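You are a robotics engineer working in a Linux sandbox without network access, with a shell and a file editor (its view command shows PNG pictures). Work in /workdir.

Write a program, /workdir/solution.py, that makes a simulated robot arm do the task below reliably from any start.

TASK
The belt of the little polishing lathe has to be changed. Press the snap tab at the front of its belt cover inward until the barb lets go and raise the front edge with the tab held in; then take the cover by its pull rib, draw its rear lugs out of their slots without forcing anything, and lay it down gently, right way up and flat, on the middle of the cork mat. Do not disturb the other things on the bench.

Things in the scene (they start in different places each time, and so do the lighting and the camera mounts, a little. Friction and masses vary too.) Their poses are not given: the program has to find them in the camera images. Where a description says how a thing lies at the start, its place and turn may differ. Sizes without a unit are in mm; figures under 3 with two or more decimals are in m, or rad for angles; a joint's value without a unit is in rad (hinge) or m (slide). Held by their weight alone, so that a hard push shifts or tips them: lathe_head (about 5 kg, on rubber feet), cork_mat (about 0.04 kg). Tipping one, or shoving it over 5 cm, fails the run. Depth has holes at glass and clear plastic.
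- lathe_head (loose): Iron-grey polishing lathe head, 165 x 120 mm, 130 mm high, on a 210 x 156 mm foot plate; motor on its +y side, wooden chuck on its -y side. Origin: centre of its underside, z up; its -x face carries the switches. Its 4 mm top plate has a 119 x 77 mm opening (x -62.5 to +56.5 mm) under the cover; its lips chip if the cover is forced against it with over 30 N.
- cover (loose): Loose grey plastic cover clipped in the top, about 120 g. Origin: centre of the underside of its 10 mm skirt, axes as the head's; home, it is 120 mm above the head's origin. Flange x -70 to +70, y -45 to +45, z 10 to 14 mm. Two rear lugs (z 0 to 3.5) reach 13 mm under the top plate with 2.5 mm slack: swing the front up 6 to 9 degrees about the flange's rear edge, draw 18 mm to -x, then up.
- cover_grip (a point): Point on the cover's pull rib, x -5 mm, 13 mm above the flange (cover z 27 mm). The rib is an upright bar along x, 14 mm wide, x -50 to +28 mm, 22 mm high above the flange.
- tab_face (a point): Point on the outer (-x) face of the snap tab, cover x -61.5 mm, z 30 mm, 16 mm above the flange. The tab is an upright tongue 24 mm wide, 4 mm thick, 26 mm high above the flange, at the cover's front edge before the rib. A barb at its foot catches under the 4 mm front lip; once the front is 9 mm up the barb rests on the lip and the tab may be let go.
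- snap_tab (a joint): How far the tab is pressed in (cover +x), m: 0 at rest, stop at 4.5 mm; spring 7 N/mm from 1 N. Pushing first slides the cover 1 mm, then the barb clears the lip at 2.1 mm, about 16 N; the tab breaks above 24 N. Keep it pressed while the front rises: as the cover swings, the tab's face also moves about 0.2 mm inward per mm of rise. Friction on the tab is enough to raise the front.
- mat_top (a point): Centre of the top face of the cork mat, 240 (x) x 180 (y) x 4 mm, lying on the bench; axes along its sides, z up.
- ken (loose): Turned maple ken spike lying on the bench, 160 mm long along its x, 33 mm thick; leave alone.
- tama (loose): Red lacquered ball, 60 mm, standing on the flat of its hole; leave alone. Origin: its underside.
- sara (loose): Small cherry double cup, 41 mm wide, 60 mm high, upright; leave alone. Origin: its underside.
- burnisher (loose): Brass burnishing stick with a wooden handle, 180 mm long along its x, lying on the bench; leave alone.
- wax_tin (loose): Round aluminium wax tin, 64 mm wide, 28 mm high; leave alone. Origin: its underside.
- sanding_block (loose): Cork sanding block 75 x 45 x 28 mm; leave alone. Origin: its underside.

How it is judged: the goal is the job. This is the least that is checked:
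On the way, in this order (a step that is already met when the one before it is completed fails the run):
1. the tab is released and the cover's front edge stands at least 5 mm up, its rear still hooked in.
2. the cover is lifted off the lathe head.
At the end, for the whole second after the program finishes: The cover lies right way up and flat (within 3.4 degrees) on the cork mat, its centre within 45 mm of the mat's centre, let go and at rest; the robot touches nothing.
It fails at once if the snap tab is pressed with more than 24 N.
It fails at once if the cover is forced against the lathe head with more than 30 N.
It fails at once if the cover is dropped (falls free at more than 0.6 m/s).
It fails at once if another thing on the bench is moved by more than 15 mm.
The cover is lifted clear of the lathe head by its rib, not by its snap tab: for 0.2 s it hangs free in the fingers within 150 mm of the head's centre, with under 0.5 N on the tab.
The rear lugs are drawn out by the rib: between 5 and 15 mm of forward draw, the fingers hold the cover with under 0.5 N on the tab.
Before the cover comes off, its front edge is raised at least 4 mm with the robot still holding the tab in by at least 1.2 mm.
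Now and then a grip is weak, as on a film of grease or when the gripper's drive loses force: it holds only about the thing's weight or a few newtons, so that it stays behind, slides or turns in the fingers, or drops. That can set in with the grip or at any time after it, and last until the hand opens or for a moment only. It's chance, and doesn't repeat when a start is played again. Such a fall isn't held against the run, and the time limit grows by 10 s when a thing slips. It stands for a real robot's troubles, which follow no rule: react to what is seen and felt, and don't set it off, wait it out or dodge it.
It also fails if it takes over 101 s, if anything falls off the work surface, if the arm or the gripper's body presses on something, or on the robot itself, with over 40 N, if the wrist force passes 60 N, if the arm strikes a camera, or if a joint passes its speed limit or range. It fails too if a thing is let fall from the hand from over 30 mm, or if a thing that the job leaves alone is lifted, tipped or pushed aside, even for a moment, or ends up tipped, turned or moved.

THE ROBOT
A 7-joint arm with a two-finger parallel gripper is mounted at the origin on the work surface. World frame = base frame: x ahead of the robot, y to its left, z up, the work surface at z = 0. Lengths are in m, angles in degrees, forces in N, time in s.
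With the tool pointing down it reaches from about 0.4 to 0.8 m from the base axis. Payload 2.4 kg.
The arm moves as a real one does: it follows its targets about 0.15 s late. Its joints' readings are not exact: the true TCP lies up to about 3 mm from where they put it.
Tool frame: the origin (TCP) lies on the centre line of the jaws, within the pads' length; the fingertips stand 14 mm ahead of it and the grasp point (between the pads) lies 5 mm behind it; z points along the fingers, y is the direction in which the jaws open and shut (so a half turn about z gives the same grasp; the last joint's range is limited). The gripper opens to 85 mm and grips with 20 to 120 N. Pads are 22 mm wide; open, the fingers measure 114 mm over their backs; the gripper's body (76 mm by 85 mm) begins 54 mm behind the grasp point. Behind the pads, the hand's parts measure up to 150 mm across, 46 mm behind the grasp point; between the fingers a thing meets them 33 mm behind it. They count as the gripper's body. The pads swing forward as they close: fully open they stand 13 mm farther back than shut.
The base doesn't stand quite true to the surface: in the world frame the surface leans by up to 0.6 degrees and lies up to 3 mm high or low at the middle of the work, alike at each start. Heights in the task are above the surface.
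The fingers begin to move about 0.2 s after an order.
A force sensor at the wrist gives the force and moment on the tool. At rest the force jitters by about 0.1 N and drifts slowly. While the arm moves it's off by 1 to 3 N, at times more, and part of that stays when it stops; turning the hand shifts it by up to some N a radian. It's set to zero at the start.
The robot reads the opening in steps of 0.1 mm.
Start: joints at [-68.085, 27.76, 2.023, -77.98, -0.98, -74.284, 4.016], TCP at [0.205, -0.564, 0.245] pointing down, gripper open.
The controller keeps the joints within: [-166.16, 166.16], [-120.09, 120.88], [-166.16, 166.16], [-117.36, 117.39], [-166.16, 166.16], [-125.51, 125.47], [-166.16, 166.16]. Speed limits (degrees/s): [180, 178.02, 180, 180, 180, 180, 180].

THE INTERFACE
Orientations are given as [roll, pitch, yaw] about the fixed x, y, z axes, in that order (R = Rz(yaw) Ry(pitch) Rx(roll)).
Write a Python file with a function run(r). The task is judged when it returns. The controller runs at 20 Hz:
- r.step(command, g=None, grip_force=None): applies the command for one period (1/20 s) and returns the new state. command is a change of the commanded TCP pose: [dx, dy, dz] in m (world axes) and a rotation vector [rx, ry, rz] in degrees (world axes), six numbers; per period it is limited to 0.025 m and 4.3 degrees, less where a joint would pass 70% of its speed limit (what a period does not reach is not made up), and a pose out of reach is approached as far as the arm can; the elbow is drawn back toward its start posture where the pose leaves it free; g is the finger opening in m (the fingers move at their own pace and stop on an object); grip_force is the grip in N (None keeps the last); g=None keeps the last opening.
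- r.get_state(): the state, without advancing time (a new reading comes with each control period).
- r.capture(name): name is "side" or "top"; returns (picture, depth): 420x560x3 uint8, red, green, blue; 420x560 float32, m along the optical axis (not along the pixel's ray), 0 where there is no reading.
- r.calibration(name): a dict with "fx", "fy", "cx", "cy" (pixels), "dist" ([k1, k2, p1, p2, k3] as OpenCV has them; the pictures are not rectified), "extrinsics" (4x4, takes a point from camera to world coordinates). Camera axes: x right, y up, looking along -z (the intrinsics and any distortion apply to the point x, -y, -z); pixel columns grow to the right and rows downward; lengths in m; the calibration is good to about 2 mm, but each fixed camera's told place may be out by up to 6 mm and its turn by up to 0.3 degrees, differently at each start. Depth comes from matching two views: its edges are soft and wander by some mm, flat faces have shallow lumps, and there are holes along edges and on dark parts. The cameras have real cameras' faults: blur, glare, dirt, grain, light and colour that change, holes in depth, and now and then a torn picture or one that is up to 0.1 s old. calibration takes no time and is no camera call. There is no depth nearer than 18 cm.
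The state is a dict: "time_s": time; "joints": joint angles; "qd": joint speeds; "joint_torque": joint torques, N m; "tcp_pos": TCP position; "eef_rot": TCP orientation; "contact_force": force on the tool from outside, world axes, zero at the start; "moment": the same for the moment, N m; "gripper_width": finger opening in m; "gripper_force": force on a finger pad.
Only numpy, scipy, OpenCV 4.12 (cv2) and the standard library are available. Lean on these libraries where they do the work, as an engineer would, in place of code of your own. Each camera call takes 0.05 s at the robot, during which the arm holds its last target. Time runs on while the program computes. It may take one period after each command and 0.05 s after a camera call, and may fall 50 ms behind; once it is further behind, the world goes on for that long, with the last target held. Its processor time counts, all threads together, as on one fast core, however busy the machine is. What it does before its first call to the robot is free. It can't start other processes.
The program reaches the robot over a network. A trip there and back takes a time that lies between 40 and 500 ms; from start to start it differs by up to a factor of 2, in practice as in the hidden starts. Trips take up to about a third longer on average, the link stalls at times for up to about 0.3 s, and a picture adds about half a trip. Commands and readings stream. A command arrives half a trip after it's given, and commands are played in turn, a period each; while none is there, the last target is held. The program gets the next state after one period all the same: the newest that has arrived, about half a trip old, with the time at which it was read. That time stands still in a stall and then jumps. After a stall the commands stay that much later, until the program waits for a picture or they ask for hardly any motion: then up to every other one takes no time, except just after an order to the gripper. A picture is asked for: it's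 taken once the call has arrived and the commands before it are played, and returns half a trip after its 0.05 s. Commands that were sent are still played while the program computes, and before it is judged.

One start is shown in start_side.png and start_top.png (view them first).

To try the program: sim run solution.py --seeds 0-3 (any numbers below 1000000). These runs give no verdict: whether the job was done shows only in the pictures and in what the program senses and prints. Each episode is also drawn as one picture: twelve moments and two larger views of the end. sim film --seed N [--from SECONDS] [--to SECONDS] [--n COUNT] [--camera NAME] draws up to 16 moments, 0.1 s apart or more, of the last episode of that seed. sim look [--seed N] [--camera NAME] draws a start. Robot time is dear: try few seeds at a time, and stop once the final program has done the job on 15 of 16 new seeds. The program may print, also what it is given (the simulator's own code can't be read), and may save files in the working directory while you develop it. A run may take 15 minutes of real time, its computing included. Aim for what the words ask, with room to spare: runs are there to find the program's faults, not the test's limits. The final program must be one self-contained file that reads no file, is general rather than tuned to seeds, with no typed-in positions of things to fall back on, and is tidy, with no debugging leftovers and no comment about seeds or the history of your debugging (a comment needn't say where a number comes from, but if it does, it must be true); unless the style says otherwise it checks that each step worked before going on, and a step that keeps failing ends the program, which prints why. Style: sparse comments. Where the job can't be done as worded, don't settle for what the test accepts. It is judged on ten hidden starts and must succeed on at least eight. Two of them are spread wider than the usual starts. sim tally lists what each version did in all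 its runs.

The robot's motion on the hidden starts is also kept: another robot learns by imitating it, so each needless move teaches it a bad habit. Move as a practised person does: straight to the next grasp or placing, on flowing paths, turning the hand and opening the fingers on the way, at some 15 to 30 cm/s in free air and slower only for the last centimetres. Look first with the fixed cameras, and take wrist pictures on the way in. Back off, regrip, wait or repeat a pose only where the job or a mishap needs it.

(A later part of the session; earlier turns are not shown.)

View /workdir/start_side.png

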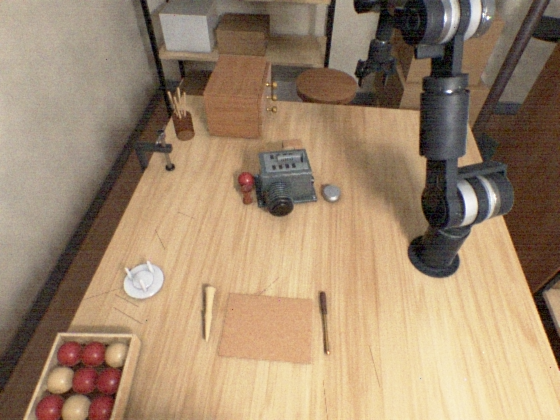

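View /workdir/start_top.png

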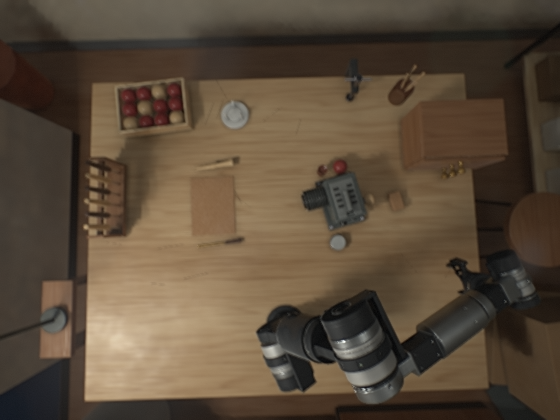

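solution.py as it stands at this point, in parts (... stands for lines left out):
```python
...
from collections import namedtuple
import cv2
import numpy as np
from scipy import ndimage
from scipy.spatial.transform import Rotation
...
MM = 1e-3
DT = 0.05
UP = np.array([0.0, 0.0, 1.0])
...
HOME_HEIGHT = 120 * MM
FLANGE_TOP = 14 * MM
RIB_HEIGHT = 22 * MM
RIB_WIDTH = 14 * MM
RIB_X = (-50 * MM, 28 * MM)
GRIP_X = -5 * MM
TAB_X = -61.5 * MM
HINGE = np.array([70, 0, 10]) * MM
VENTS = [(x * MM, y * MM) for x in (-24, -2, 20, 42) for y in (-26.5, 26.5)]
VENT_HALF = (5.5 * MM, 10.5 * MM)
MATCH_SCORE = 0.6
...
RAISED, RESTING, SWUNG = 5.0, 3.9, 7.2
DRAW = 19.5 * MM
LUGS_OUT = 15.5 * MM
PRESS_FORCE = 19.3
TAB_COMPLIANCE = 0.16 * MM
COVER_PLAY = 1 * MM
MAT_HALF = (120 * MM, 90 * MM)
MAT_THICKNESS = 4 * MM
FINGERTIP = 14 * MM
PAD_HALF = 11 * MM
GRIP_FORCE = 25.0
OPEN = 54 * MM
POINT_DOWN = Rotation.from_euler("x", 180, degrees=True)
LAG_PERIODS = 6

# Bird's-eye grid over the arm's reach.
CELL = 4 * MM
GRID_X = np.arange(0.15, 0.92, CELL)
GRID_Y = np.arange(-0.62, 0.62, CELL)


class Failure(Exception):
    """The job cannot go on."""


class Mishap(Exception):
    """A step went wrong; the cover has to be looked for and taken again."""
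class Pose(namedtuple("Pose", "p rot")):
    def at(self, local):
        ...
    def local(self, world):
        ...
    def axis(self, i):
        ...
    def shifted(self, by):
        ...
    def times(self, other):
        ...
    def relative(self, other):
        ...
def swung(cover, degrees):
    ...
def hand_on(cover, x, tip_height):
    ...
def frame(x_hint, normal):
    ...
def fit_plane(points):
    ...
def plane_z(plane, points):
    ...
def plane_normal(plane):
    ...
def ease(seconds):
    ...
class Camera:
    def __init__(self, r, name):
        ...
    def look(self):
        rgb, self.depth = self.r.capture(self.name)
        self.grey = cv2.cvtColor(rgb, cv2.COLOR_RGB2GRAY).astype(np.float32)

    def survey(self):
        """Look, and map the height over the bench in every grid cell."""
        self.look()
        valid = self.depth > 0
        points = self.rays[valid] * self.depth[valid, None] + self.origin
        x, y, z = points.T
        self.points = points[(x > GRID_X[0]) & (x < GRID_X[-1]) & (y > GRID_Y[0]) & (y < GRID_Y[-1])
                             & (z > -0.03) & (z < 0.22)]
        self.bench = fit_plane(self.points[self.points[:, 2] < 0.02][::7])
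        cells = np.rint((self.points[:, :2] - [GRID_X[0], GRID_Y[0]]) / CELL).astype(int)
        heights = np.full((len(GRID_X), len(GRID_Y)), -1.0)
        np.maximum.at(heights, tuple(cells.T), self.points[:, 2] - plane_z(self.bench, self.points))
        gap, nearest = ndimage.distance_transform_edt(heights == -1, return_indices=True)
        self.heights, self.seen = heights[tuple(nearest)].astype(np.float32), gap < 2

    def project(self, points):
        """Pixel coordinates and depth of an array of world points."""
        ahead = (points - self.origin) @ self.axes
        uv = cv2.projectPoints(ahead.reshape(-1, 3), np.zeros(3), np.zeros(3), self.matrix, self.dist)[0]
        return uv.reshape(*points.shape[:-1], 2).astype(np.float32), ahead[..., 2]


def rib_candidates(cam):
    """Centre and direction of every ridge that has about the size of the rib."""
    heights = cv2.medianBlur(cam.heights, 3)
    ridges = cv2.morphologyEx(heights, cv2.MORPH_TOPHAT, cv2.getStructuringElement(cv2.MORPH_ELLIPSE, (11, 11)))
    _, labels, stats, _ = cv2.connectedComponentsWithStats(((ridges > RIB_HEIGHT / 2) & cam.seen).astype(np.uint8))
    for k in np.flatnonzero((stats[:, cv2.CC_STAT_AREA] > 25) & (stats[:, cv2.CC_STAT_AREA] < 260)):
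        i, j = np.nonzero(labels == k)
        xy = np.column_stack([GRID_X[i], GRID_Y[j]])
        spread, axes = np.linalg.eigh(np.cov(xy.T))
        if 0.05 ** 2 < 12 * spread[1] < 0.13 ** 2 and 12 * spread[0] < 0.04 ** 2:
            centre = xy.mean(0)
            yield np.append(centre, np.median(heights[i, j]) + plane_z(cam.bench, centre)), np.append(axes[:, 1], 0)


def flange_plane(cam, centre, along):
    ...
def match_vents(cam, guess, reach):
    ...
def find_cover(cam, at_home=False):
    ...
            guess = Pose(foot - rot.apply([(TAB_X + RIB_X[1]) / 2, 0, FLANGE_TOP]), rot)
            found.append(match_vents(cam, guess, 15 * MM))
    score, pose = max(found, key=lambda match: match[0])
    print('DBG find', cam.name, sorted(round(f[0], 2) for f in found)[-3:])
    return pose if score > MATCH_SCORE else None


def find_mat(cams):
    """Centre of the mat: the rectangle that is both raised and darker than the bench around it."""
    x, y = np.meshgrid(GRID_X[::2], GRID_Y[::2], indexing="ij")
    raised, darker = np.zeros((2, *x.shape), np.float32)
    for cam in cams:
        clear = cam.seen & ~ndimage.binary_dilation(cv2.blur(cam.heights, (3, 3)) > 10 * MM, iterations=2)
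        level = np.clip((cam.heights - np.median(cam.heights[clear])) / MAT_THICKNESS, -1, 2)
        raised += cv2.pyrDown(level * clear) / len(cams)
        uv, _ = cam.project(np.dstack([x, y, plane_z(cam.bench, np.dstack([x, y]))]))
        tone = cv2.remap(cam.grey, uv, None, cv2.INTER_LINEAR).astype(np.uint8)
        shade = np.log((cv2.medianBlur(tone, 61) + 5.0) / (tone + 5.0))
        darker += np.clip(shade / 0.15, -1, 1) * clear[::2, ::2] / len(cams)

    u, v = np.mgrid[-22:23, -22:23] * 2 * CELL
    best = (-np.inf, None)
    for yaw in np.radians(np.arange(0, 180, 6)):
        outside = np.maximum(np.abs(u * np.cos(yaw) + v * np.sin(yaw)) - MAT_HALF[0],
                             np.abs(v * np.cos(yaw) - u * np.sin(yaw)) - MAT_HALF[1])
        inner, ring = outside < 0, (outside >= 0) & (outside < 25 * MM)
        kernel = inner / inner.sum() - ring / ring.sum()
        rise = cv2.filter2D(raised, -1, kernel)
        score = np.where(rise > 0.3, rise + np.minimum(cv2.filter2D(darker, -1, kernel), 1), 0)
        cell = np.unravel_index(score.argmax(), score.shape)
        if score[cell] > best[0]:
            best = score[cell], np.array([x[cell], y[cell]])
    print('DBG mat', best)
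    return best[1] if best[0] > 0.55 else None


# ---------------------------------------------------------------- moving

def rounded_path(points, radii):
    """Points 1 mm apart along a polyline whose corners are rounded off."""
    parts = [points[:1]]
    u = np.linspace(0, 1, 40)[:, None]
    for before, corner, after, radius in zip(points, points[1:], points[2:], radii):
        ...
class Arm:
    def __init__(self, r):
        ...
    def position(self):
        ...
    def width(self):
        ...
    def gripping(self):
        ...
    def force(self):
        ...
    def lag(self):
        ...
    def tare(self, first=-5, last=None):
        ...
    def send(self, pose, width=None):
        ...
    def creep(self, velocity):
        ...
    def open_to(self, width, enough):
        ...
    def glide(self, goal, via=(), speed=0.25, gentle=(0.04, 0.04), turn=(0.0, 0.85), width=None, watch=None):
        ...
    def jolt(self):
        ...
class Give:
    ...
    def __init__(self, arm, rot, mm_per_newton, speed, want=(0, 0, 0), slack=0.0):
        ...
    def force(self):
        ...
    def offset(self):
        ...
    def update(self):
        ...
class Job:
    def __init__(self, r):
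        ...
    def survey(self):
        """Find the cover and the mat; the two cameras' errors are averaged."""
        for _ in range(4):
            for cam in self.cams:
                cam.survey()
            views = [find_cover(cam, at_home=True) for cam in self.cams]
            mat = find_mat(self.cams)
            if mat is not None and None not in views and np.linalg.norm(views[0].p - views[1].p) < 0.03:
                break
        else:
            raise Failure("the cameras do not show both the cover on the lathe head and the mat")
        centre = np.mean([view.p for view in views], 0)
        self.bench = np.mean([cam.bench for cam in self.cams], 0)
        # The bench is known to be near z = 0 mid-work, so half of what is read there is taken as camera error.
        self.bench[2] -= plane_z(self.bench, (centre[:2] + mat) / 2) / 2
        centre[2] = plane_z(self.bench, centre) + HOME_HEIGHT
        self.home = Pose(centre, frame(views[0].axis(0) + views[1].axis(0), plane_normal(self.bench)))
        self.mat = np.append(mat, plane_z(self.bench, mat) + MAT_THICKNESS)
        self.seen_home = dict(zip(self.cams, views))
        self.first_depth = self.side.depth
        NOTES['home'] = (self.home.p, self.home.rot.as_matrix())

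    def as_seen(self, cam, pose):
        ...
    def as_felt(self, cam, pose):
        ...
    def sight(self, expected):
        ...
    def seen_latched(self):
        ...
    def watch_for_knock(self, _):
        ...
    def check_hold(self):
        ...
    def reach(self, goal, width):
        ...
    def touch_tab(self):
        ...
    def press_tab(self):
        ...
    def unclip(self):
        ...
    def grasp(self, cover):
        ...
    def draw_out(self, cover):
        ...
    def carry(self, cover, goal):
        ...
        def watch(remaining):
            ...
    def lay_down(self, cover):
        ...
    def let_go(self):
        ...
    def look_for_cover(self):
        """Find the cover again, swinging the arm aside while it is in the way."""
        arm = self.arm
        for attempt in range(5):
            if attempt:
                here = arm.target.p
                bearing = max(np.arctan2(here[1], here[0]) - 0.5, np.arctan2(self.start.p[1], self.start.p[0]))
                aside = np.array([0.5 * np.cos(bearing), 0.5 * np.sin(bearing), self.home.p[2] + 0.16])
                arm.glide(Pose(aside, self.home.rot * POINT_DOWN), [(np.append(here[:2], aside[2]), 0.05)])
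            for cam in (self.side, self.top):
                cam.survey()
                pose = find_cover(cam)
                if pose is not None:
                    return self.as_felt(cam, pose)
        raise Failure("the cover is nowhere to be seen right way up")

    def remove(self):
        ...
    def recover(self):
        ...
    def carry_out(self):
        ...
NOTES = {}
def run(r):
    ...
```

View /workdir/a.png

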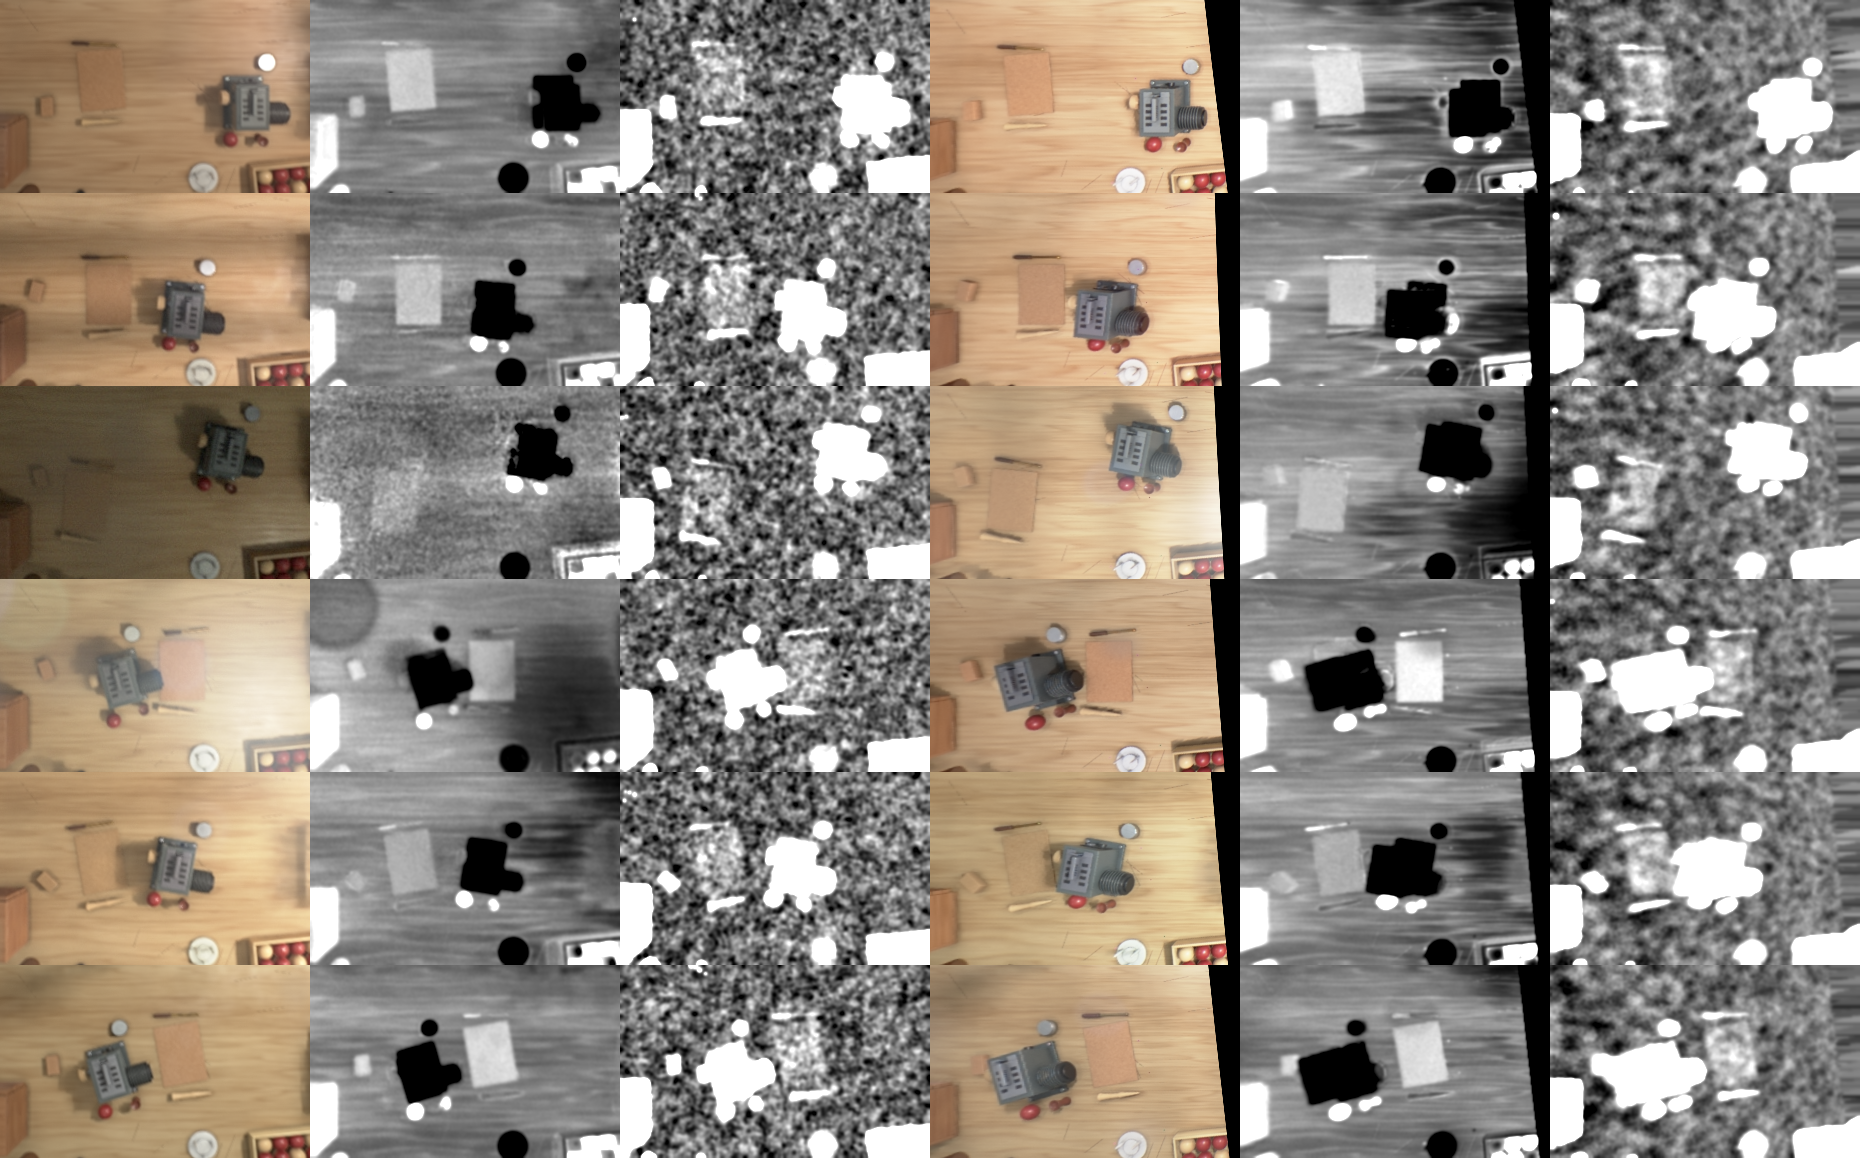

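```bash
cd /workdir; python - <<'E'
s=open('solution.py').read()
def rep(a,b):
    global s
    assert s.count(a)==1,a
    s=s.replace(a,b)
i=s.index('def find_mat');j=s.index('# ---------------------------------------------------------------- moving')
s=s[:i]+'''def find_mat(cams):
    """Centre of the mat: the rectangle that is redder and a little higher than the bench around it."""
    grid = np.dstack(np.meshgrid(GRID_X, GRID_Y, indexing="ij"))
    evidence = np.zeros(grid.shape[:2], np.float32)
    for cam in cams:
        clear = cam.seen & ~ndimage.binary_dilation(cv2.blur(cam.heights, (3, 3)) > 14 * MM, iterations=2)
        raised = np.clip((cam.heights - np.median(cam.heights[clear])) / MAT_THICKNESS, -1, 2)
        uv, _ = cam.project(np.dstack([grid, plane_z(cam.bench, grid)])[::2, ::2])
        colour = np.log(cv2.remap(cv2.blur(cam.rgb, (2, 2)), uv, None, cv2.INTER_LINEAR) + 8.0)
        tint = cv2.resize(colour[..., 0] - colour[..., 1], clear.shape[::-1]).astype(np.float32)
        tint = np.clip(tint - np.median(tint[clear]), -0.15, 0.15) * clear
        tint -= cv2.blur(tint, (101, 101)) / np.maximum(cv2.blur(clear.astype(np.float32), (101, 101)), 0.01)
        evidence += (np.clip(tint / 0.05, -1, 1.2) + 0.4 * raised) * clear / len(cams)
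    evidence = cv2.pyrDown(evidence)

    u, v = np.mgrid[-22:23, -22:23] * 2 * CELL
    best = (-np.inf, None)
    for yaw in np.radians(np.arange(0, 180, 6)):
        outside = np.maximum(np.abs(u * np.cos(yaw) + v * np.sin(yaw)) - MAT_HALF[0],
                             np.abs(v * np.cos(yaw) - u * np.sin(yaw)) - MAT_HALF[1])
        inner, ring = outside < 0, (outside >= 0) & (outside < 25 * MM)
        _, score, _, (j, i) = cv2.minMaxLoc(cv2.filter2D(evidence, -1, inner / inner.sum() - ring / ring.sum()))
        if score > best[0]:
            best = score, grid[2 * i, 2 * j]
    print('DBG mat', best)
    return best[1] if best[0] > 0.45 else None


'''+s[j:]
rep('''        rgb, self.depth = self.r.capture(self.name)
        self.grey = cv2.cvtColor(rgb, cv2.COLOR_RGB2GRAY).astype(np.float32)
''','''        self.rgb, self.depth = self.r.capture(self.name)
        self.grey = cv2.cvtColor(self.rgb, cv2.COLOR_RGB2GRAY).astype(np.float32)
''')
rep("cv2.remap(cv2.blur(cam.rgb, (2, 2)), uv, None, cv2.INTER_LINEAR)","cv2.remap(cv2.blur(cam.rgb, (3, 3)), uv, None, cv2.INTER_LINEAR)")
rep("np.dstack([grid, plane_z(cam.bench, grid)])[::2, ::2])","np.dstack([grid, plane_z(cam.bench, grid)]))")
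rep("cv2.resize(colour[..., 0] - colour[..., 1], clear.shape[::-1]).astype(np.float32)","(colour[..., 0] - colour[..., 1]).astype(np.float32)")
rep('''        uv = cv2.projectPoints(ahead.reshape(-1, 3), np.zeros(3), np.zeros(3), self.matrix, self.dist)[0]
''','''        uv = cv2.projectPoints(ahead.reshape(-1, 3), np.zeros(3), np.zeros(3), self.matrix, self.dist)[0]
''')
open('solution.py','w').write(s)
E
cat > t_m3.py <<'E'
exec(open('t_see.py').read().split('ims=[]')[0])
ims=[]
for f in sorted(glob.glob('d2/*'))+sorted(glob.glob('data/*')):
  D=pickle.load(open(f,'rb'));out=[]
  for o in (0,1):
    r=R(D,o);cams=[Camera(r,n) for n in('top','side')]
    for c in cams:c.survey()
    msg.clear();t=time.process_time();m=find_mat(cams);t=time.process_time()-t
    out+=[round(msg[0][1][0],2),m*1e3]
  for c in cams:msg.clear();find_mat([c]);out+=[round(msg[0][1][0],2),(msg[0][1][1]-m)*1e3]
  c=cams[0];i,j=np.nonzero((cv2.medianBlur(c.heights,3)>.06)&c.seen)
  for c in cams:c.rgb=c.rgb
  # score with the mat blanked out
  for c in cams:
    X,Y=np.meshgrid(GRID_X,GRID_Y,indexing='ij');c.seen=c.seen&(np.hypot(X-m[0],Y-m[1])>.16)
  msg.clear();find_mat(cams)
  print(f[-10:],*out,'clear',round(np.hypot(GRID_X[i]-m[0],GRID_Y[j]-m[1]).min()*1e3),'2nd',round(msg[0][1][0],2),round(t,2))
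  c=cams[0];im=D['top'][1][0][...,::-1].copy();im=np.clip(im*(130/im[110:270,120:420].mean()),0,255).astype('u1')
  cv2.circle(im,tuple(c.project(np.array([[*m,0]]))[0][0].astype(int).tolist()),3,(0,255,0),-1);ims.append(im[110:270,120:420])
cv2.imwrite('a.png',np.vstack([np.hstack(ims[i:i+6]) for i in range(0,36,6)]))
D=pickle.load(open('d2/399018.pkl','rb'))
a=[np.hstack([D['side'][o][0][...,::-1],cv2.applyColorMap(np.clip((D['side'][o][1]-.7)*255,0,255).astype('u1'),2)]) for o in(0,1)];cv2.imwrite('b.png',np.vstack(a))
E
python t_m3.py
```

View /workdir/a.png

View /workdir/b.png

```text
361808.pkl 1.36 [ 494. -132.] 1.36 [ 494. -132.] 1.25 [-8.  0.] 1.52 [0. 0.] clear 254 2nd 0.51 0.07
363782.pkl 0.7 [526. 164.] 0.69 [526. 164.] 0.6 [ 0. -8.] 0.82 [0. 0.] clear 268 2nd 0.51 0.06
364647.pkl 0.83 [558. 220.] 0.85 [558. 220.] 0.89 [0. 0.] 0.85 [ 0. -8.] clear 186 2nd 0.3 0.07
364790.pkl 1.16 [526. 204.] 1.12 [526. 212.] 1.01 [0. 0.] 1.29 [ 8. -8.] clear 191 2nd 0.31 0.06
366297.pkl 0.69 [614. 268.] 0.67 [614. 268.] 0.4 [ 8. 16.] 1.03 [0. 0.] clear 265 2nd 0.49 0.06
367742.pkl 0.74 [ 486. -116.] 0.75 [ 486. -116.] 0.62 [-8. -8.] 0.92 [8. 0.] clear 239 2nd 0.54 0.07
370196.pkl 1.34 [470. 140.] 1.28 [470. 140.] 1.25 [0. 8.] 1.42 [-8. -8.] clear 259 2nd 0.4 0.06
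371607.pkl 0.98 [534. 276.] 0.96 [534. 268.] 0.55 [-8.  0.] 1.4 [0. 8.] clear 188 2nd 0.29 0.07
371692.pkl 1.4 [510. 324.] 1.44 [510. 324.] 1.39 [8. 0.] 1.55 [ 0. -8.] clear 336 2nd 0.36 0.06
372444.pkl 1.57 [598. 132.] 1.63 [598. 132.] 1.7 [ 0. -8.] 1.68 [8. 0.] clear 180 2nd 0.46 0.07
374283.pkl 1.02 [ 486. -220.] 1.0 [ 486. -220.] 1.08 [-16.   0.] 1.11 [ 0. -8.] clear 315 2nd 0.36 0.06
375318.pkl 1.06 [ 502. -276.] 1.02 [ 502. -284.] 1.17 [-8.  8.] 0.94 [0. 0.] clear 250 2nd 0.36 0.06
375499.pkl 0.97 [ 558. -180.] 1.0 [ 558. -180.] 1.07 [ 0. -8.] 1.02 [0. 8.] clear 186 2nd 0.37 0.06
375524.pkl 0.81 [ 510. -220.] 0.83 [ 510. -220.] 0.88 [0. 0.] 0.8 [8. 0.] clear 192 2nd 0.43 0.06
377152.pkl 1.45 [502. 100.] 1.42 [510. 100.] 1.4 [0. 0.] 1.44 [0. 0.] clear 126 2nd 0.4 0.07
377218.pkl 0.71 [ 606. -284.] 0.71 [ 606. -284.] 0.74 [0. 8.] 0.71 [ 0. -8.] clear 218 2nd 0.46 0.06
380373.pkl 0.87 [446. 300.] 0.87 [446. 300.] 0.69 [0. 8.] 1.07 [0. 0.] clear 350 2nd 0.29 0.06
380961.pkl 1.43 [ 430. -268.] 1.42 [ 430. -268.] 1.46 [0. 8.] 1.43 [0. 0.] clear 299 2nd 0.72 0.07
382706.pkl 1.33 [550. 284.] 1.37 [550. 284.] 1.2 [0. 0.] 1.54 [0. 0.] clear 290 2nd 0.49 0.06
386229.pkl 1.05 [478. 156.] 1.0 [478. 156.] 0.9 [8. 8.] 1.11 [0. 0.] clear 204 2nd 0.44 0.06
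387453.pkl 1.45 [462. 324.] 1.37 [462. 324.] 1.32 [0. 0.] 1.43 [8. 0.] clear 374 2nd 0.48 0.07
388178.pkl 0.87 [526. 164.] 0.85 [526. 164.] 0.71 [ 0. -8.] 1.01 [8. 0.] clear 148 2nd 0.38 0.06
393919.pkl 1.2 [494. 260.] 1.16 [494. 260.] 1.56 [0. 0.] 0.77 [0. 0.] clear 291 2nd 0.41 0.06
397138.pkl 0.96 [502. 180.] 1.04 [502. 180.] 0.86 [0. 0.] 1.23 [0. 0.] clear 170 2nd 0.36 0.07
397175.pkl 0.9 [ 582. -220.] 0.84 [ 574. -220.] 0.79 [ 0. -8.] 0.98 [0. 8.] clear 296 2nd 0.38 0.06
397560.pkl 1.26 [ 542. -180.] 1.25 [ 542. -180.] 1.27 [0. 0.] 1.22 [0. 0.] clear 338 2nd 0.36 0.06
399018.pkl 1.21 [566. 108.] 1.21 [566. 108.] 1.11 [-8.  0.] 1.35 [8. 8.] clear 258 2nd 0.43 0.07
399078.pkl 1.16 [ 422. -132.] 1.12 [ 422. -132.] 1.19 [0. 0.] 1.06 [0. 0.] clear 169 2nd 0.38 0.07
399112.pkl 1.26 [518. 100.] 1.25 [518. 100.] 1.1 [0. 8.] 1.46 [0. 0.] clear 80 2nd 0.29 0.07
402398.pkl 1.09 [ 478. -108.] 1.1 [ 478. -108.] 1.1 [8. 0.] 1.2 [-8.  0.] clear 341 2nd 0.32 0.07
ata/c0.pkl 1.41 [ 582. -212.] 1.41 [ 582. -212.] 1.38 [0. 0.] 1.43 [0. 0.] clear 304 2nd 0.62 0.06
ata/c1.pkl 1.44 [542. 276.] 1.41 [542. 276.] 1.06 [0. 0.] 1.77 [0. 0.] clear 308 2nd 0.51 0.05
ata/c2.pkl 0.55 [510. 220.] 0.58 [510. 220.] 0.42 [  48. -256.] 0.86 [32. -8.] clear 324 2nd 0.51 0.06
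ata/c3.pkl 1.19 [478. -52.] 1.23 [478. -52.] 1.26 [0. 8.] 1.35 [ 8. -8.] clear 245 2nd 0.44 0.05
ata/c4.pkl 1.04 [526. 164.] 1.08 [526. 164.] 0.95 [0. 0.] 1.21 [0. 0.] clear 170 2nd 0.46 0.07
ata/c5.pkl 1.04 [502. -76.] 1.02 [502. -76.] 1.27 [0. 8.] 0.78 [-32.  -8.] clear 247 2nd 0.47 0.06
```

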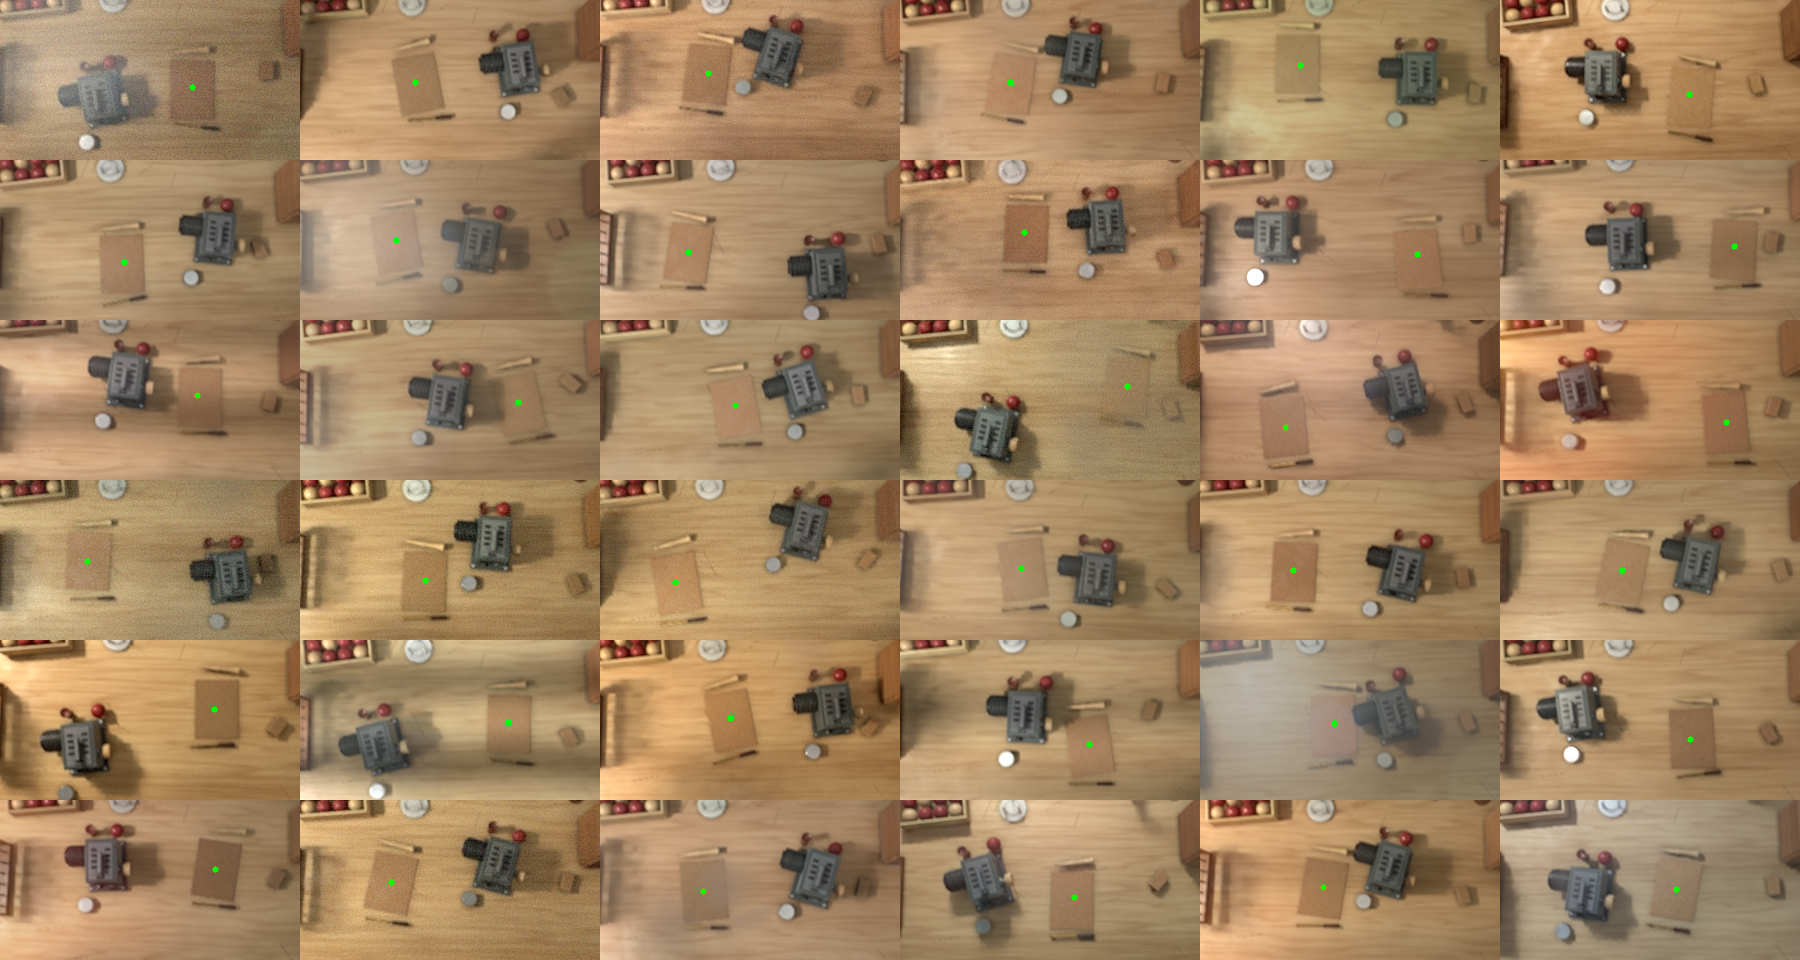

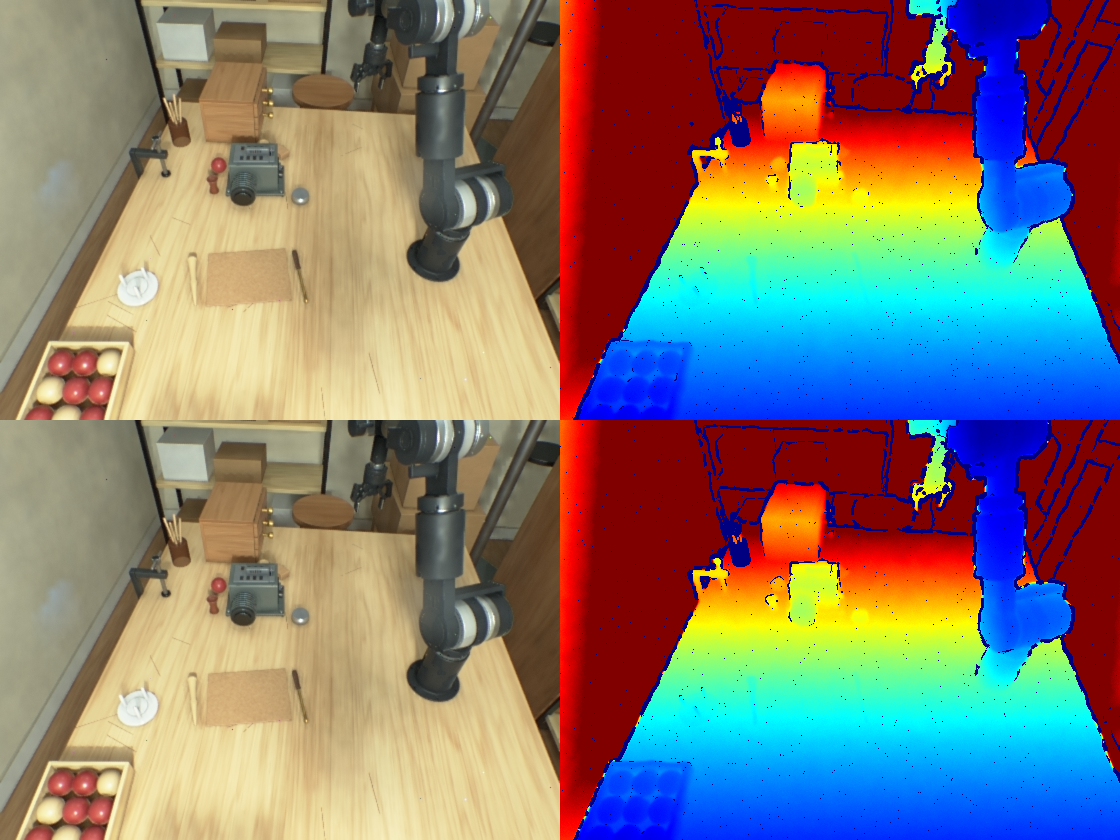

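```bash
cd /workdir; cat > t_m4.py <<'E'
exec(open('t_see.py').read().split('ims=[]')[0])
grid = np.dstack(np.meshgrid(GRID_X, GRID_Y, indexing="ij"));G=grid[::2,::2]
u, v = np.mgrid[-22:23, -22:23] * 2 * CELL;K=[]
for yaw in np.radians(np.arange(0, 180, 6)):
    o = np.maximum(np.abs(u * np.cos(yaw) + v * np.sin(yaw)) - MAT_HALF[0],np.abs(v * np.cos(yaw) - u * np.sin(yaw)) - MAT_HALF[1])
    i,rg=o<0,(o>=0)&(o<.025);K.append((i/i.sum(),rg/rg.sum()))
S=[]
for f in sorted(glob.glob('d2/*'))+sorted(glob.glob('data/*')):
    D=pickle.load(open(f,'rb'));r=R(D,0);cams=[Camera(r,n) for n in('top','side')]
    for c in cams:c.survey()
    m=find_mat(cams);ev=np.zeros((4,*grid.shape[:2]),'f4')
    for cam in cams:
        clear = cam.seen & ~ndimage.binary_dilation(cv2.blur(cam.heights, (3, 3)) > 14 * MM, iterations=2)
        raised = np.clip((cam.heights - np.median(cam.heights[clear])) / MAT_THICKNESS, -1, 2)
        uv, _ = cam.project(np.dstack([grid, plane_z(cam.bench, grid)]))
        col = np.log(cv2.remap(cv2.blur(cam.rgb, (3, 3)), uv, None, cv2.INTER_LINEAR) + np.float32(8))
        def loc(t,s):
            t=t-cv2.blur(t*clear,(101,101))/np.maximum(cv2.blur(clear.astype('f4'),(101,101)),.01);return np.clip(t/s,-1,1.2)*clear
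        ev+=np.array([loc(col[...,0]-col[...,1],.05),loc(-col[...,1],.15),raised*clear,clear])/2
    ev=[cv2.pyrDown(e) for e in ev]
    S.append((m,np.array([[cv2.filter2D(e,-1,a-b) for a,b in K] for e in ev[:3]]+[[cv2.filter2D(ev[3],-1,a) for a,b in K]])))
for w in [(1,0,.4),(1,0,1),(1,.5,1),(1,.5,1.5),(1,1,1),(1,1,2),(1,.6,2),(1,.3,1.5)]:
  for gate in (0,.75):
    o=[]
    for m,F in S:
        s=(np.tensordot(w,F[:3],1)*(F[3]>gate)).max(0);d=np.linalg.norm(G-m,axis=2)
        o.append((s[d<.02].max(),s[d>.15].max(),s[(d>.035)].max(),d.ravel()[s.argmax()]))
    o=np.array(o);print(w,gate,'min true %.2f max false %.2f worst ratio %.2f near ratio %.2f move %.0f'%(o[:,0].min(),o[:,1].max(),(o[:,0]/o[:,1]).min(),(o[:,0]/o[:,2]).min(),o[:,3].max()*1e3))
E
python t_m4.py
```

```text
(1, 0, 0.4) 0 min true 0.55 max false 0.73 worst ratio 1.14 near ratio 1.05 move 0
(1, 0, 0.4) 0.75 min true 0.55 max false 0.72 worst ratio 1.14 near ratio 1.05 move 0
(1, 0, 1) 0 min true 0.95 max false 0.74 worst ratio 1.42 near ratio 1.11 move 11
(1, 0, 1) 0.75 min true 0.95 max false 0.72 worst ratio 1.42 near ratio 1.11 move 11
(1, 0.5, 1) 0 min true 1.13 max false 1.23 worst ratio 1.56 near ratio 1.09 move 8
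(1, 0.5, 1) 0.75 min true 1.13 max false 1.22 worst ratio 1.56 near ratio 1.09 move 8
(1, 0.5, 1.5) 0 min true 1.46 max false 1.24 worst ratio 1.65 near ratio 1.05 move 11
(1, 0.5, 1.5) 0.75 min true 1.46 max false 1.21 worst ratio 1.65 near ratio 1.05 move 11
(1, 1, 1) 0 min true 1.16 max false 1.72 worst ratio 1.23 near ratio 1.04 move 16
(1, 1, 1) 0.75 min true 1.16 max false 1.72 worst ratio 1.44 near ratio 1.04 move 16
(1, 1, 2) 0 min true 1.82 max false 1.74 worst ratio 1.76 near ratio 1.03 move 11
(1, 1, 2) 0.75 min true 1.82 max false 1.71 worst ratio 1.76 near ratio 1.03 move 11
(1, 0.6, 2) 0 min true 1.80 max false 1.35 worst ratio 1.72 near ratio 1.03 move 11
(1, 0.6, 2) 0.75 min true 1.80 max false 1.31 worst ratio 1.72 near ratio 1.03 move 11
(1, 0.3, 1.5) 0 min true 1.45 max false 1.05 worst ratio 1.61 near ratio 1.05 move 11
(1, 0.3, 1.5) 0.75 min true 1.45 max false 1.01 worst ratio 1.61 near ratio 1.05 move 11
```

```bash
cd /workdir; python - <<'E'
s=open('solution.py').read()
def rep(a,b):
    global s
    assert s.count(a)==1,a
    s=s.replace(a,b)
i=s.index('def find_mat');j=s.index('    u, v = np.mgrid[-22')
s=s[:i]+'''def standing_out(values, clear, step):
    """How much each cell exceeds the clear bench around it, limited to about one step."""
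    weight = clear.astype(np.float32)
    around = cv2.blur(values * weight, (101, 101)) / np.maximum(cv2.blur(weight, (101, 101)), 0.01)
    return np.clip((values - around) / step, -1, 1.2)


def find_mat(cams):
    """Centre of the mat: the rectangle that is higher, redder and darker than the bench around it."""
    evidence = np.zeros(GRID.shape[:2], np.float32)
    for cam in cams:
        clear = cam.seen & ~ndimage.binary_dilation(cv2.blur(cam.heights, (3, 3)) > 14 * MM, iterations=2)
        raised = np.clip((cam.heights - np.median(cam.heights[clear])) / MAT_THICKNESS, -1, 2)
        uv, _ = cam.project(np.dstack([GRID, plane_z(cam.bench, GRID)]))
        red, green, _ = cv2.split(np.log(cv2.remap(cv2.blur(cam.rgb, (3, 3)), uv, None, cv2.INTER_LINEAR) + 8.0))
        cues = 1.2 * raised + standing_out(red - green, clear, 0.05) + 0.3 * standing_out(-green, clear, 0.15)
        evidence += cues * clear / len(cams)
    evidence = cv2.pyrDown(evidence)

'''+s[j:]
rep("grid[2 * i, 2 * j]","GRID[2 * i, 2 * j]")
rep("best[0] > 0.45 else None\n",'''best[0] > 0.8 else None


def clear_of_tall_things(cam, spot):
    """The spot, moved a little if something tall leaves the hand too little room there."""
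    away = spot - GRID[(cv2.medianBlur(cam.heights, 3) > 0.06) & cam.seen]
    nearest = away[np.linalg.norm(away, axis=1).argmin()]
    room = np.linalg.norm(nearest)
    return spot + nearest / room * np.clip(0.1 - room, 0, 18 * MM)
''')
rep("GRID_Y = np.arange(-0.62, 0.62, CELL)\n","GRID_Y = np.arange(-0.62, 0.62, CELL)\nGRID = np.dstack(np.meshgrid(GRID_X, GRID_Y, indexing=\"ij\"))\n")
rep('''        i, j = np.nonzero(labels == k)
        xy = np.column_stack([GRID_X[i], GRID_Y[j]])
''','''        xy = GRID[labels == k]
''')
rep('''            yield np.append(centre, np.median(heights[i, j]) + plane_z(cam.bench, centre)), np.append(axes[:, 1], 0)''',
'''            top = np.median(heights[labels == k]) + plane_z(cam.bench, centre)
            yield np.append(centre, top), np.append(axes[:, 1], 0)''')
rep("(self.points[:, :2] - [GRID_X[0], GRID_Y[0]])","(self.points[:, :2] - GRID[0, 0])")
rep("np.full((len(GRID_X), len(GRID_Y)), -1.0)","np.full(GRID.shape[:2], -1.0)")
rep('''def standing_out(''','''def confirm_cover(cam, hint):
    """This camera's pose of the clipped-in cover, starting from the other camera's; or None."""
    centre = np.append(hint.p[:2], plane_z(cam.bench, hint.p) + HOME_HEIGHT)
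    score, pose = match_vents(cam, Pose(centre, frame(hint.axis(0), plane_normal(cam.bench))), 27 * MM)
    return pose if score > MATCH_SCORE else None


def standing_out(''')
rep('''        for _ in range(4):
            for cam in self.cams:
                cam.survey()
            views = [find_cover(cam, at_home=True) for cam in self.cams]
            mat = find_mat(self.cams)
''','''        for attempt in range(5):
            for cam in self.cams:
                cam.survey()
            views = [find_cover(cam, at_home=True) for cam in self.cams]
            hint = views[0] or views[1]
            if hint:
                last_resort = hint if attempt >= 2 else None
                views = [view or confirm_cover(cam, hint) or last_resort for cam, view in zip(self.cams, views)]
            mat = find_mat(self.cams)
''')
rep("if mat is not None and None not in views and","if mat is not None and all(views) and")
rep("        self.mat = np.append(mat,","        mat = clear_of_tall_things(self.top, mat)\n        self.mat = np.append(mat,")
open('solution.py','w').write(s)
E
cat > t_j.py <<'E'
exec(open('t_see.py').read().split('ims=[]')[0])
for f in sorted(glob.glob('d2/*'))+sorted(glob.glob('data/*')):
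  D=pickle.load(open(f,'rb'));out=[]
  for o in (0,1):
    r=R(D,o);j=Job.__new__(Job);j.top,j.side=j.cams=Camera(r,'top'),Camera(r,'side');msg.clear();j.survey()
    out+=[len(msg),round(msg[-1][1][0],2),j.mat*1e3,j.home.p*1e3]
  print(f[-10:],*out)
E
python t_j.py
cat > p_inj.py <<'E'

_step=_Log.step
_S=dict(on=False,done=False,n=0,z0=None,p0=None)
def _inj(s,c,g=None,grip_force=None):
    st=s.rows[-1][3] if s.rows else None
    if st and not _S['done'] and not _S['on'] and st['gripper_force']>20 and 0.012<st['gripper_width']<0.015:
        _S['n']+=1
        if _S['p0'] is None:_S['p0']=np.array(st['tcp_pos'])
        d=np.array(st['tcp_pos'])-_S['p0'];h=np.linalg.norm(d[:2])
        if dict(draw=h>.004 and _S['n']>25,lift=d[2]>.012,edge=h>.09,carry=h>.2,descent=d[2]<-.005 and h>.2)[MODE]:_S['on']=True;_S['k']=0;print('INJECT',MODE,st['time_s'])
    if _S['on']:
        _S['k']+=1
        if g is not None and g>.02:_S['on']=False;_S['done']=True
        elif MODE=='draw' or _S['k']<8:g=.02
        else:g=0.0;_S['on']=False;_S['done']=True
    o=_step(s,c,g,grip_force)
    if _S['on']:o=dict(o,gripper_width=.0133,gripper_force=25.)
    return o
_Log.step=_inj
E
cat > inj.sh <<'E'
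(cat solution.py p_log.py; echo "MODE='$1'"; cat p_inj.py) > inj_$1.py; sim run inj_$1.py --seeds $2
E
sh inj.sh draw 116 & sh inj.sh lift 123 & sh inj.sh carry 111 & wait
```

```text
361808.pkl 3 2.19 [ 494.  -132.     4.1] [455.7 225.2 122.5] 3 2.17 [ 494.  -132.     4.1] [455.8 224.  122.6]
363782.pkl 3 1.59 [526.  164.    5.3] [ 578.3 -251.4  119.6] 3 1.59 [526.  164.    5.3] [ 578.2 -251.1  119.7]
364647.pkl 3 1.68 [558.  220.    8.8] [621.4 -73.2 122.6] 3 1.71 [558.  220.    8.8] [621.1 -73.2 122.6]
364790.pkl 3 1.97 [526.  204.    6.9] [612.7 -87.2 120.6] 3 1.86 [526.  204.    6.9] [612.7 -86.9 120.7]
366297.pkl 3 1.42 [614.  276.    8.1] [ 553.6 -210.3  119.1] 3 1.38 [614. 268.   8.] [ 553.6 -210.4  119.1]
367742.pkl 3 1.49 [ 486.  -116.     4.3] [569.2 222.2 122.2] 3 1.43 [ 486.  -116.     4.2] [569.2 222.1 122.2]
370196.pkl 3 2.11 [470. 140.   9.] [ 558.8 -243.9  122.3] 3 2.04 [470. 140.   9.] [ 558.8 -244.1  122.2]
371607.pkl 3 1.74 [534.  276.    8.6] [504.  -67.  121.9] 3 1.72 [534.  268.    8.6] [504.  -66.8 122. ]
371692.pkl 3 2.11 [510. 316.   7.] [ 422.7 -245.   118. ] 3 2.22 [510. 316.   7.] [ 422.7 -245.   117.9]
372444.pkl 3 2.43 [598.  132.    5.2] [ 614.1 -193.4  119.1] 3 2.56 [598.  132.    5.3] [ 614.2 -193.3  119.1]
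374283.pkl 3 1.52 [ 486.  -220.     6.6] [563.9 342.8 124.8] 3 1.47 [ 486.  -220.     6.5] [563.9 342.9 124.9]
375318.pkl 3 1.82 [ 502.  -276.     4.5] [509.5 142.5 122.7] 3 1.76 [ 502.  -284.     4.5] [509.4 142.6 122.7]
375499.pkl 3 1.5 [ 558.  -180.     3.4] [608.2 113.6 121.2] 3 1.64 [ 558.  -180.     3.4] [608.1 113.7 121.2]
375524.pkl 3 1.42 [ 510.  -220.     5.5] [524.6  68.4 123.8] 3 1.46 [ 510.  -220.     5.5] [524.6  68.3 123.8]
377152.pkl 3 2.12 [510. 100.   8.] [ 572.4 -173.2  122. ] 3 2.08 [510.  100.    7.9] [ 572.3 -173.1  122. ]
377218.pkl 3 1.25 [ 606.  -284.     3.8] [408.5 252.6 125. ] 3 1.29 [ 606.  -284.     3.8] [408.6 252.8 125. ]
380373.pkl 3 1.65 [454.  308.   11.3] [ 592.5 -182.   122.8] 3 1.65 [446.  300.   11.3] [ 592.5 -181.9  122.7]
380961.pkl 3 2.17 [ 430.  -268.     2.3] [552.2 300.8 124.5] 3 2.17 [ 430.  -268.     2.2] [552.2 300.8 124.5]
382706.pkl 3 2.15 [558.  284.    5.1] [ 478.6 -288.8  118.7] 3 2.22 [550.  284.    5.1] [ 478.5 -288.7  118.7]
386229.pkl 3 1.89 [478.  156.    6.9] [ 625.  -116.7  119.5] 3 1.75 [478.  156.    6.8] [ 625.1 -117.   119.6]
387453.pkl 3 2.17 [462. 324.   6.] [ 660.3 -205.9  117.8] 3 2.09 [462. 324.   6.] [ 660.3 -205.8  117.7]
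388178.pkl 3 1.58 [526.  164.    6.7] [ 495.6 -131.1  120. ] 3 1.55 [526.  164.    6.7] [ 495.6 -131.1  120. ]
393919.pkl 3 1.95 [494.  260.    6.3] [ 486.2 -179.   119.2] 3 1.93 [494.  260.    6.3] [ 486.3 -178.9  119.2]
397138.pkl 3 1.58 [502.  180.    6.7] [ 519.3 -124.4  119.1] 3 1.75 [502.  180.    6.7] [ 519.3 -124.4  119.2]
397175.pkl 3 1.75 [ 574.  -220.     5.3] [415.3 294.3 125.3] 3 1.6 [ 574.  -220.     5.3] [415.2 294.  125.3]
397560.pkl 3 1.93 [ 542.  -180.     4.2] [455.6 329.6 123.7] 3 1.94 [ 542.  -180.     4.3] [455.6 329.6 123.8]
399018.pkl 3 1.97 [566.  108.    8.7] [ 593.8 -299.5  121.6] 3 1.96 [566.  108.    8.6] [ 593.8 -299.3  121.7]
399078.pkl 3 1.88 [ 422.  -132.     4.8] [536.4 126.8 122.8] 3 1.75 [ 422.  -132.     4.8] [536.4 126.9 122.8]
399112.pkl 3 1.83 [512.6 117.2   4.8] [ 546.8 -139.1  118.7] 3 1.82 [516.9 119.6   4.9] [ 546.9 -139.   118.7]
402398.pkl 3 1.94 [ 478.  -108.     3.8] [576.9 333.8 123.7] 3 1.97 [ 478.  -108.     3.9] [576.8 333.7 123.7]
ata/c0.pkl 3 2.36 [ 582.  -212.     5.2] [586.1 239.6 122.9] 3 2.36 [ 582.  -212.     5.4] [586.1 239.5 122.9]
ata/c1.pkl 3 2.24 [542.  276.    6.5] [ 618.6 -156.9  118.6] 3 2.2 [542.  276.    6.6] [ 618.9 -156.9  118.6]
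ata/c2.pkl 3 1.29 [510.  220.    7.5] [ 556.4 -232.2  118.6] 3 1.37 [510.  220.    7.4] [ 556.4 -232.   118.6]
ata/c3.pkl 3 1.83 [486.  -52.    2.2] [550.7 290.  121.4] 3 1.91 [486.  -52.    2.2] [550.7 289.9 121.5]
ata/c4.pkl 3 1.92 [526. 164.   4.] [ 601.6 -107.   117.3] 3 2.02 [526.  164.    4.1] [ 601.5 -107.1  117.3]
ata/c5.pkl 3 1.72 [502.  -76.    3.2] [491.5 271.3 122.4] 3 1.63 [502.  -68.    3.3] [491.5 271.3 122.5]
seed 123: ran (26.33 s, 0.2 s of it while the program computed)
  peaks (forces smoothed over 0.04 s; joint_speed as a share of its limit): {'wrist_N': 20.12, 'joint_speed': 0.32}
  printed:
    DBG find top [0.0, 0.0, 0.92]
    DBG find side [0.0, 0.36, 0.93]
    DBG mat (1.270453929901123, array([ 0.606, -0.284]))
    DBG face 1.0 [-17.6   0.5   3. ] 6.5583
    DBG pressed [-17.8   0.3   2.8] [ 0.5  0.  -0.1] 6.7083
    DBG raised [-18.6  -1.    4.1] 7.8083
    DBG rise 6.1
    DBG grasp [0. 0. 0.] 10.95
    DBG sight 12.8 0.93 [ 0.8 -0.2 -0. ]
    INJECT lift 13.5917
    14.4 s: the cover slipped out of the fingers
    DBG find side [0.0, 0.34, 0.92]
    DBG retake [-14.5  -6.9  11.3] [-0.1 -0.3  0.2]
    DBG grasp [0. 0. 0.] 18.5333
    DBG touch 2.5 [-0.7  0.5  2.4] 23.6833
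    DBG sight 24.7 0.91 [4.3 0.2 0. ]
    The cover lies on the mat.
    logs/6_377218.pkl
seed 123 drawn, picture: /workdir/pics/film_45_123.png
1 run
seed 116: ran (33.92 s, 0.28 s of it while the program computed)
  peaks (forces smoothed over 0.04 s; joint_speed as a share of its limit): {'wrist_N': 20.27, 'joint_speed': 0.19}
  printed:
    DBG find top [0.0, 0.37, 0.94]
    DBG find side [0.0, 0.39, 0.91]
    DBG mat (1.8600802421569824, array([0.518, 0.108]))
    DBG face 1.6 [-14.9   1.1   2.2] 6.075
    DBG pressed [-18.    1.7   4. ] [ 2.1  0.  -0.2] 6.675
    DBG raised [-19.9   1.3   4.8] 7.775
    DBG rise 8.5
    DBG grasp [0. 0. 0.] 10.9167
    DBG sight 12.7 0.89 [18.6  1.2 -0. ]
    12.7 s: the cover did not follow the hand out of its slots
    DBG find side [0.32, 0.4, 0.87]
    DBG retake [-1.1 -0.8  8. ] [-7.4  6.   0.6]
    DBG rise 7.1
    DBG grasp [0. 0. 0.] 16.7167
    INJECT draw 18.0667
    DBG sight 18.5 0.84 [4.5 2.  0. ]
    18.5 s: the cover did not follow the hand out of its slots
    DBG find side [0.0, 0.16, 0.18]
    DBG find top [0.0, 0.16, 0.45]
    DBG find side [0.0, 0.36, 0.82]
    DBG retake [-15.4   0.5   7.5] [-3.2  5.6  0.7]
    DBG grasp [0. 0. 0.] 25.475
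    DBG sight 26.7 0.89 [ 1.6 -1.6 -0. ]
    DBG touch -0.1 [-0.5 -0.1  1.7] 31.2667
    DBG sight 32.3 0.97 [1.4 2.1 0. ]
    The cover lies on the mat.
    logs/7_399112.pkl
seed 116 drawn, picture: /workdir/pics/film_43_116.png
1 run
seed 111: ran (33.7 s, 0.33 s of it while the program computed)
  peaks (forces smoothed over 0.04 s; joint_speed as a share of its limit): {'wrist_N': 20.44, 'joint_speed': 0.3}
  printed:
    DBG find top [0.0, 0.24, 0.92]
    DBG find side [0.0, 0.51, 0.93]
    DBG mat (1.8763959407806396, array([0.566, 0.108]))
    DBG face -2.6 [-14.2   2.4   2.2] 5.475
    DBG pressed [-17.9   3.2   3.6] [ 2.7  0.  -0.2] 6.175
    DBG raised [-19.7   2.3   4.5] 7.275
    DBG rise 8.1
    11.2 s: the grip is not firm
    DBG grasp [0.  2.9 0.5] 12.75
    DBG sight 14.6 0.93 [18.3  1.1  0. ]
    14.6 s: the cover did not follow the hand out of its slots
    DBG find side [0.2, 0.38, 0.81]
    DBG retake [-0.4 -1.9  5.2] [-4.1  2.4  0.9]
    DBG rise 8.1
    DBG grasp [0. 0. 0.] 18.275
    DBG sight 20.1 0.85 [ 0.2  0.5 -0. ]
    INJECT carry 22.05
    22.8 s: the cover slipped out of the fingers
    DBG find side [0.27, 0.45, 0.94]
    DBG retake [  13.9  269.  -118.6] [ 1.  -1.2 24.7]
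    DBG grasp [0. 0. 0.] 27.2333
    DBG touch 1.9 [-0.1  0.   1.6] 31.1833
    DBG sight 32.2 0.92 [ 0.4 -0.6  0. ]
    The cover lies on the mat.
    logs/8_399018.pkl
seed 111 drawn, picture: /workdir/pics/film_44_111.png
1 run
```

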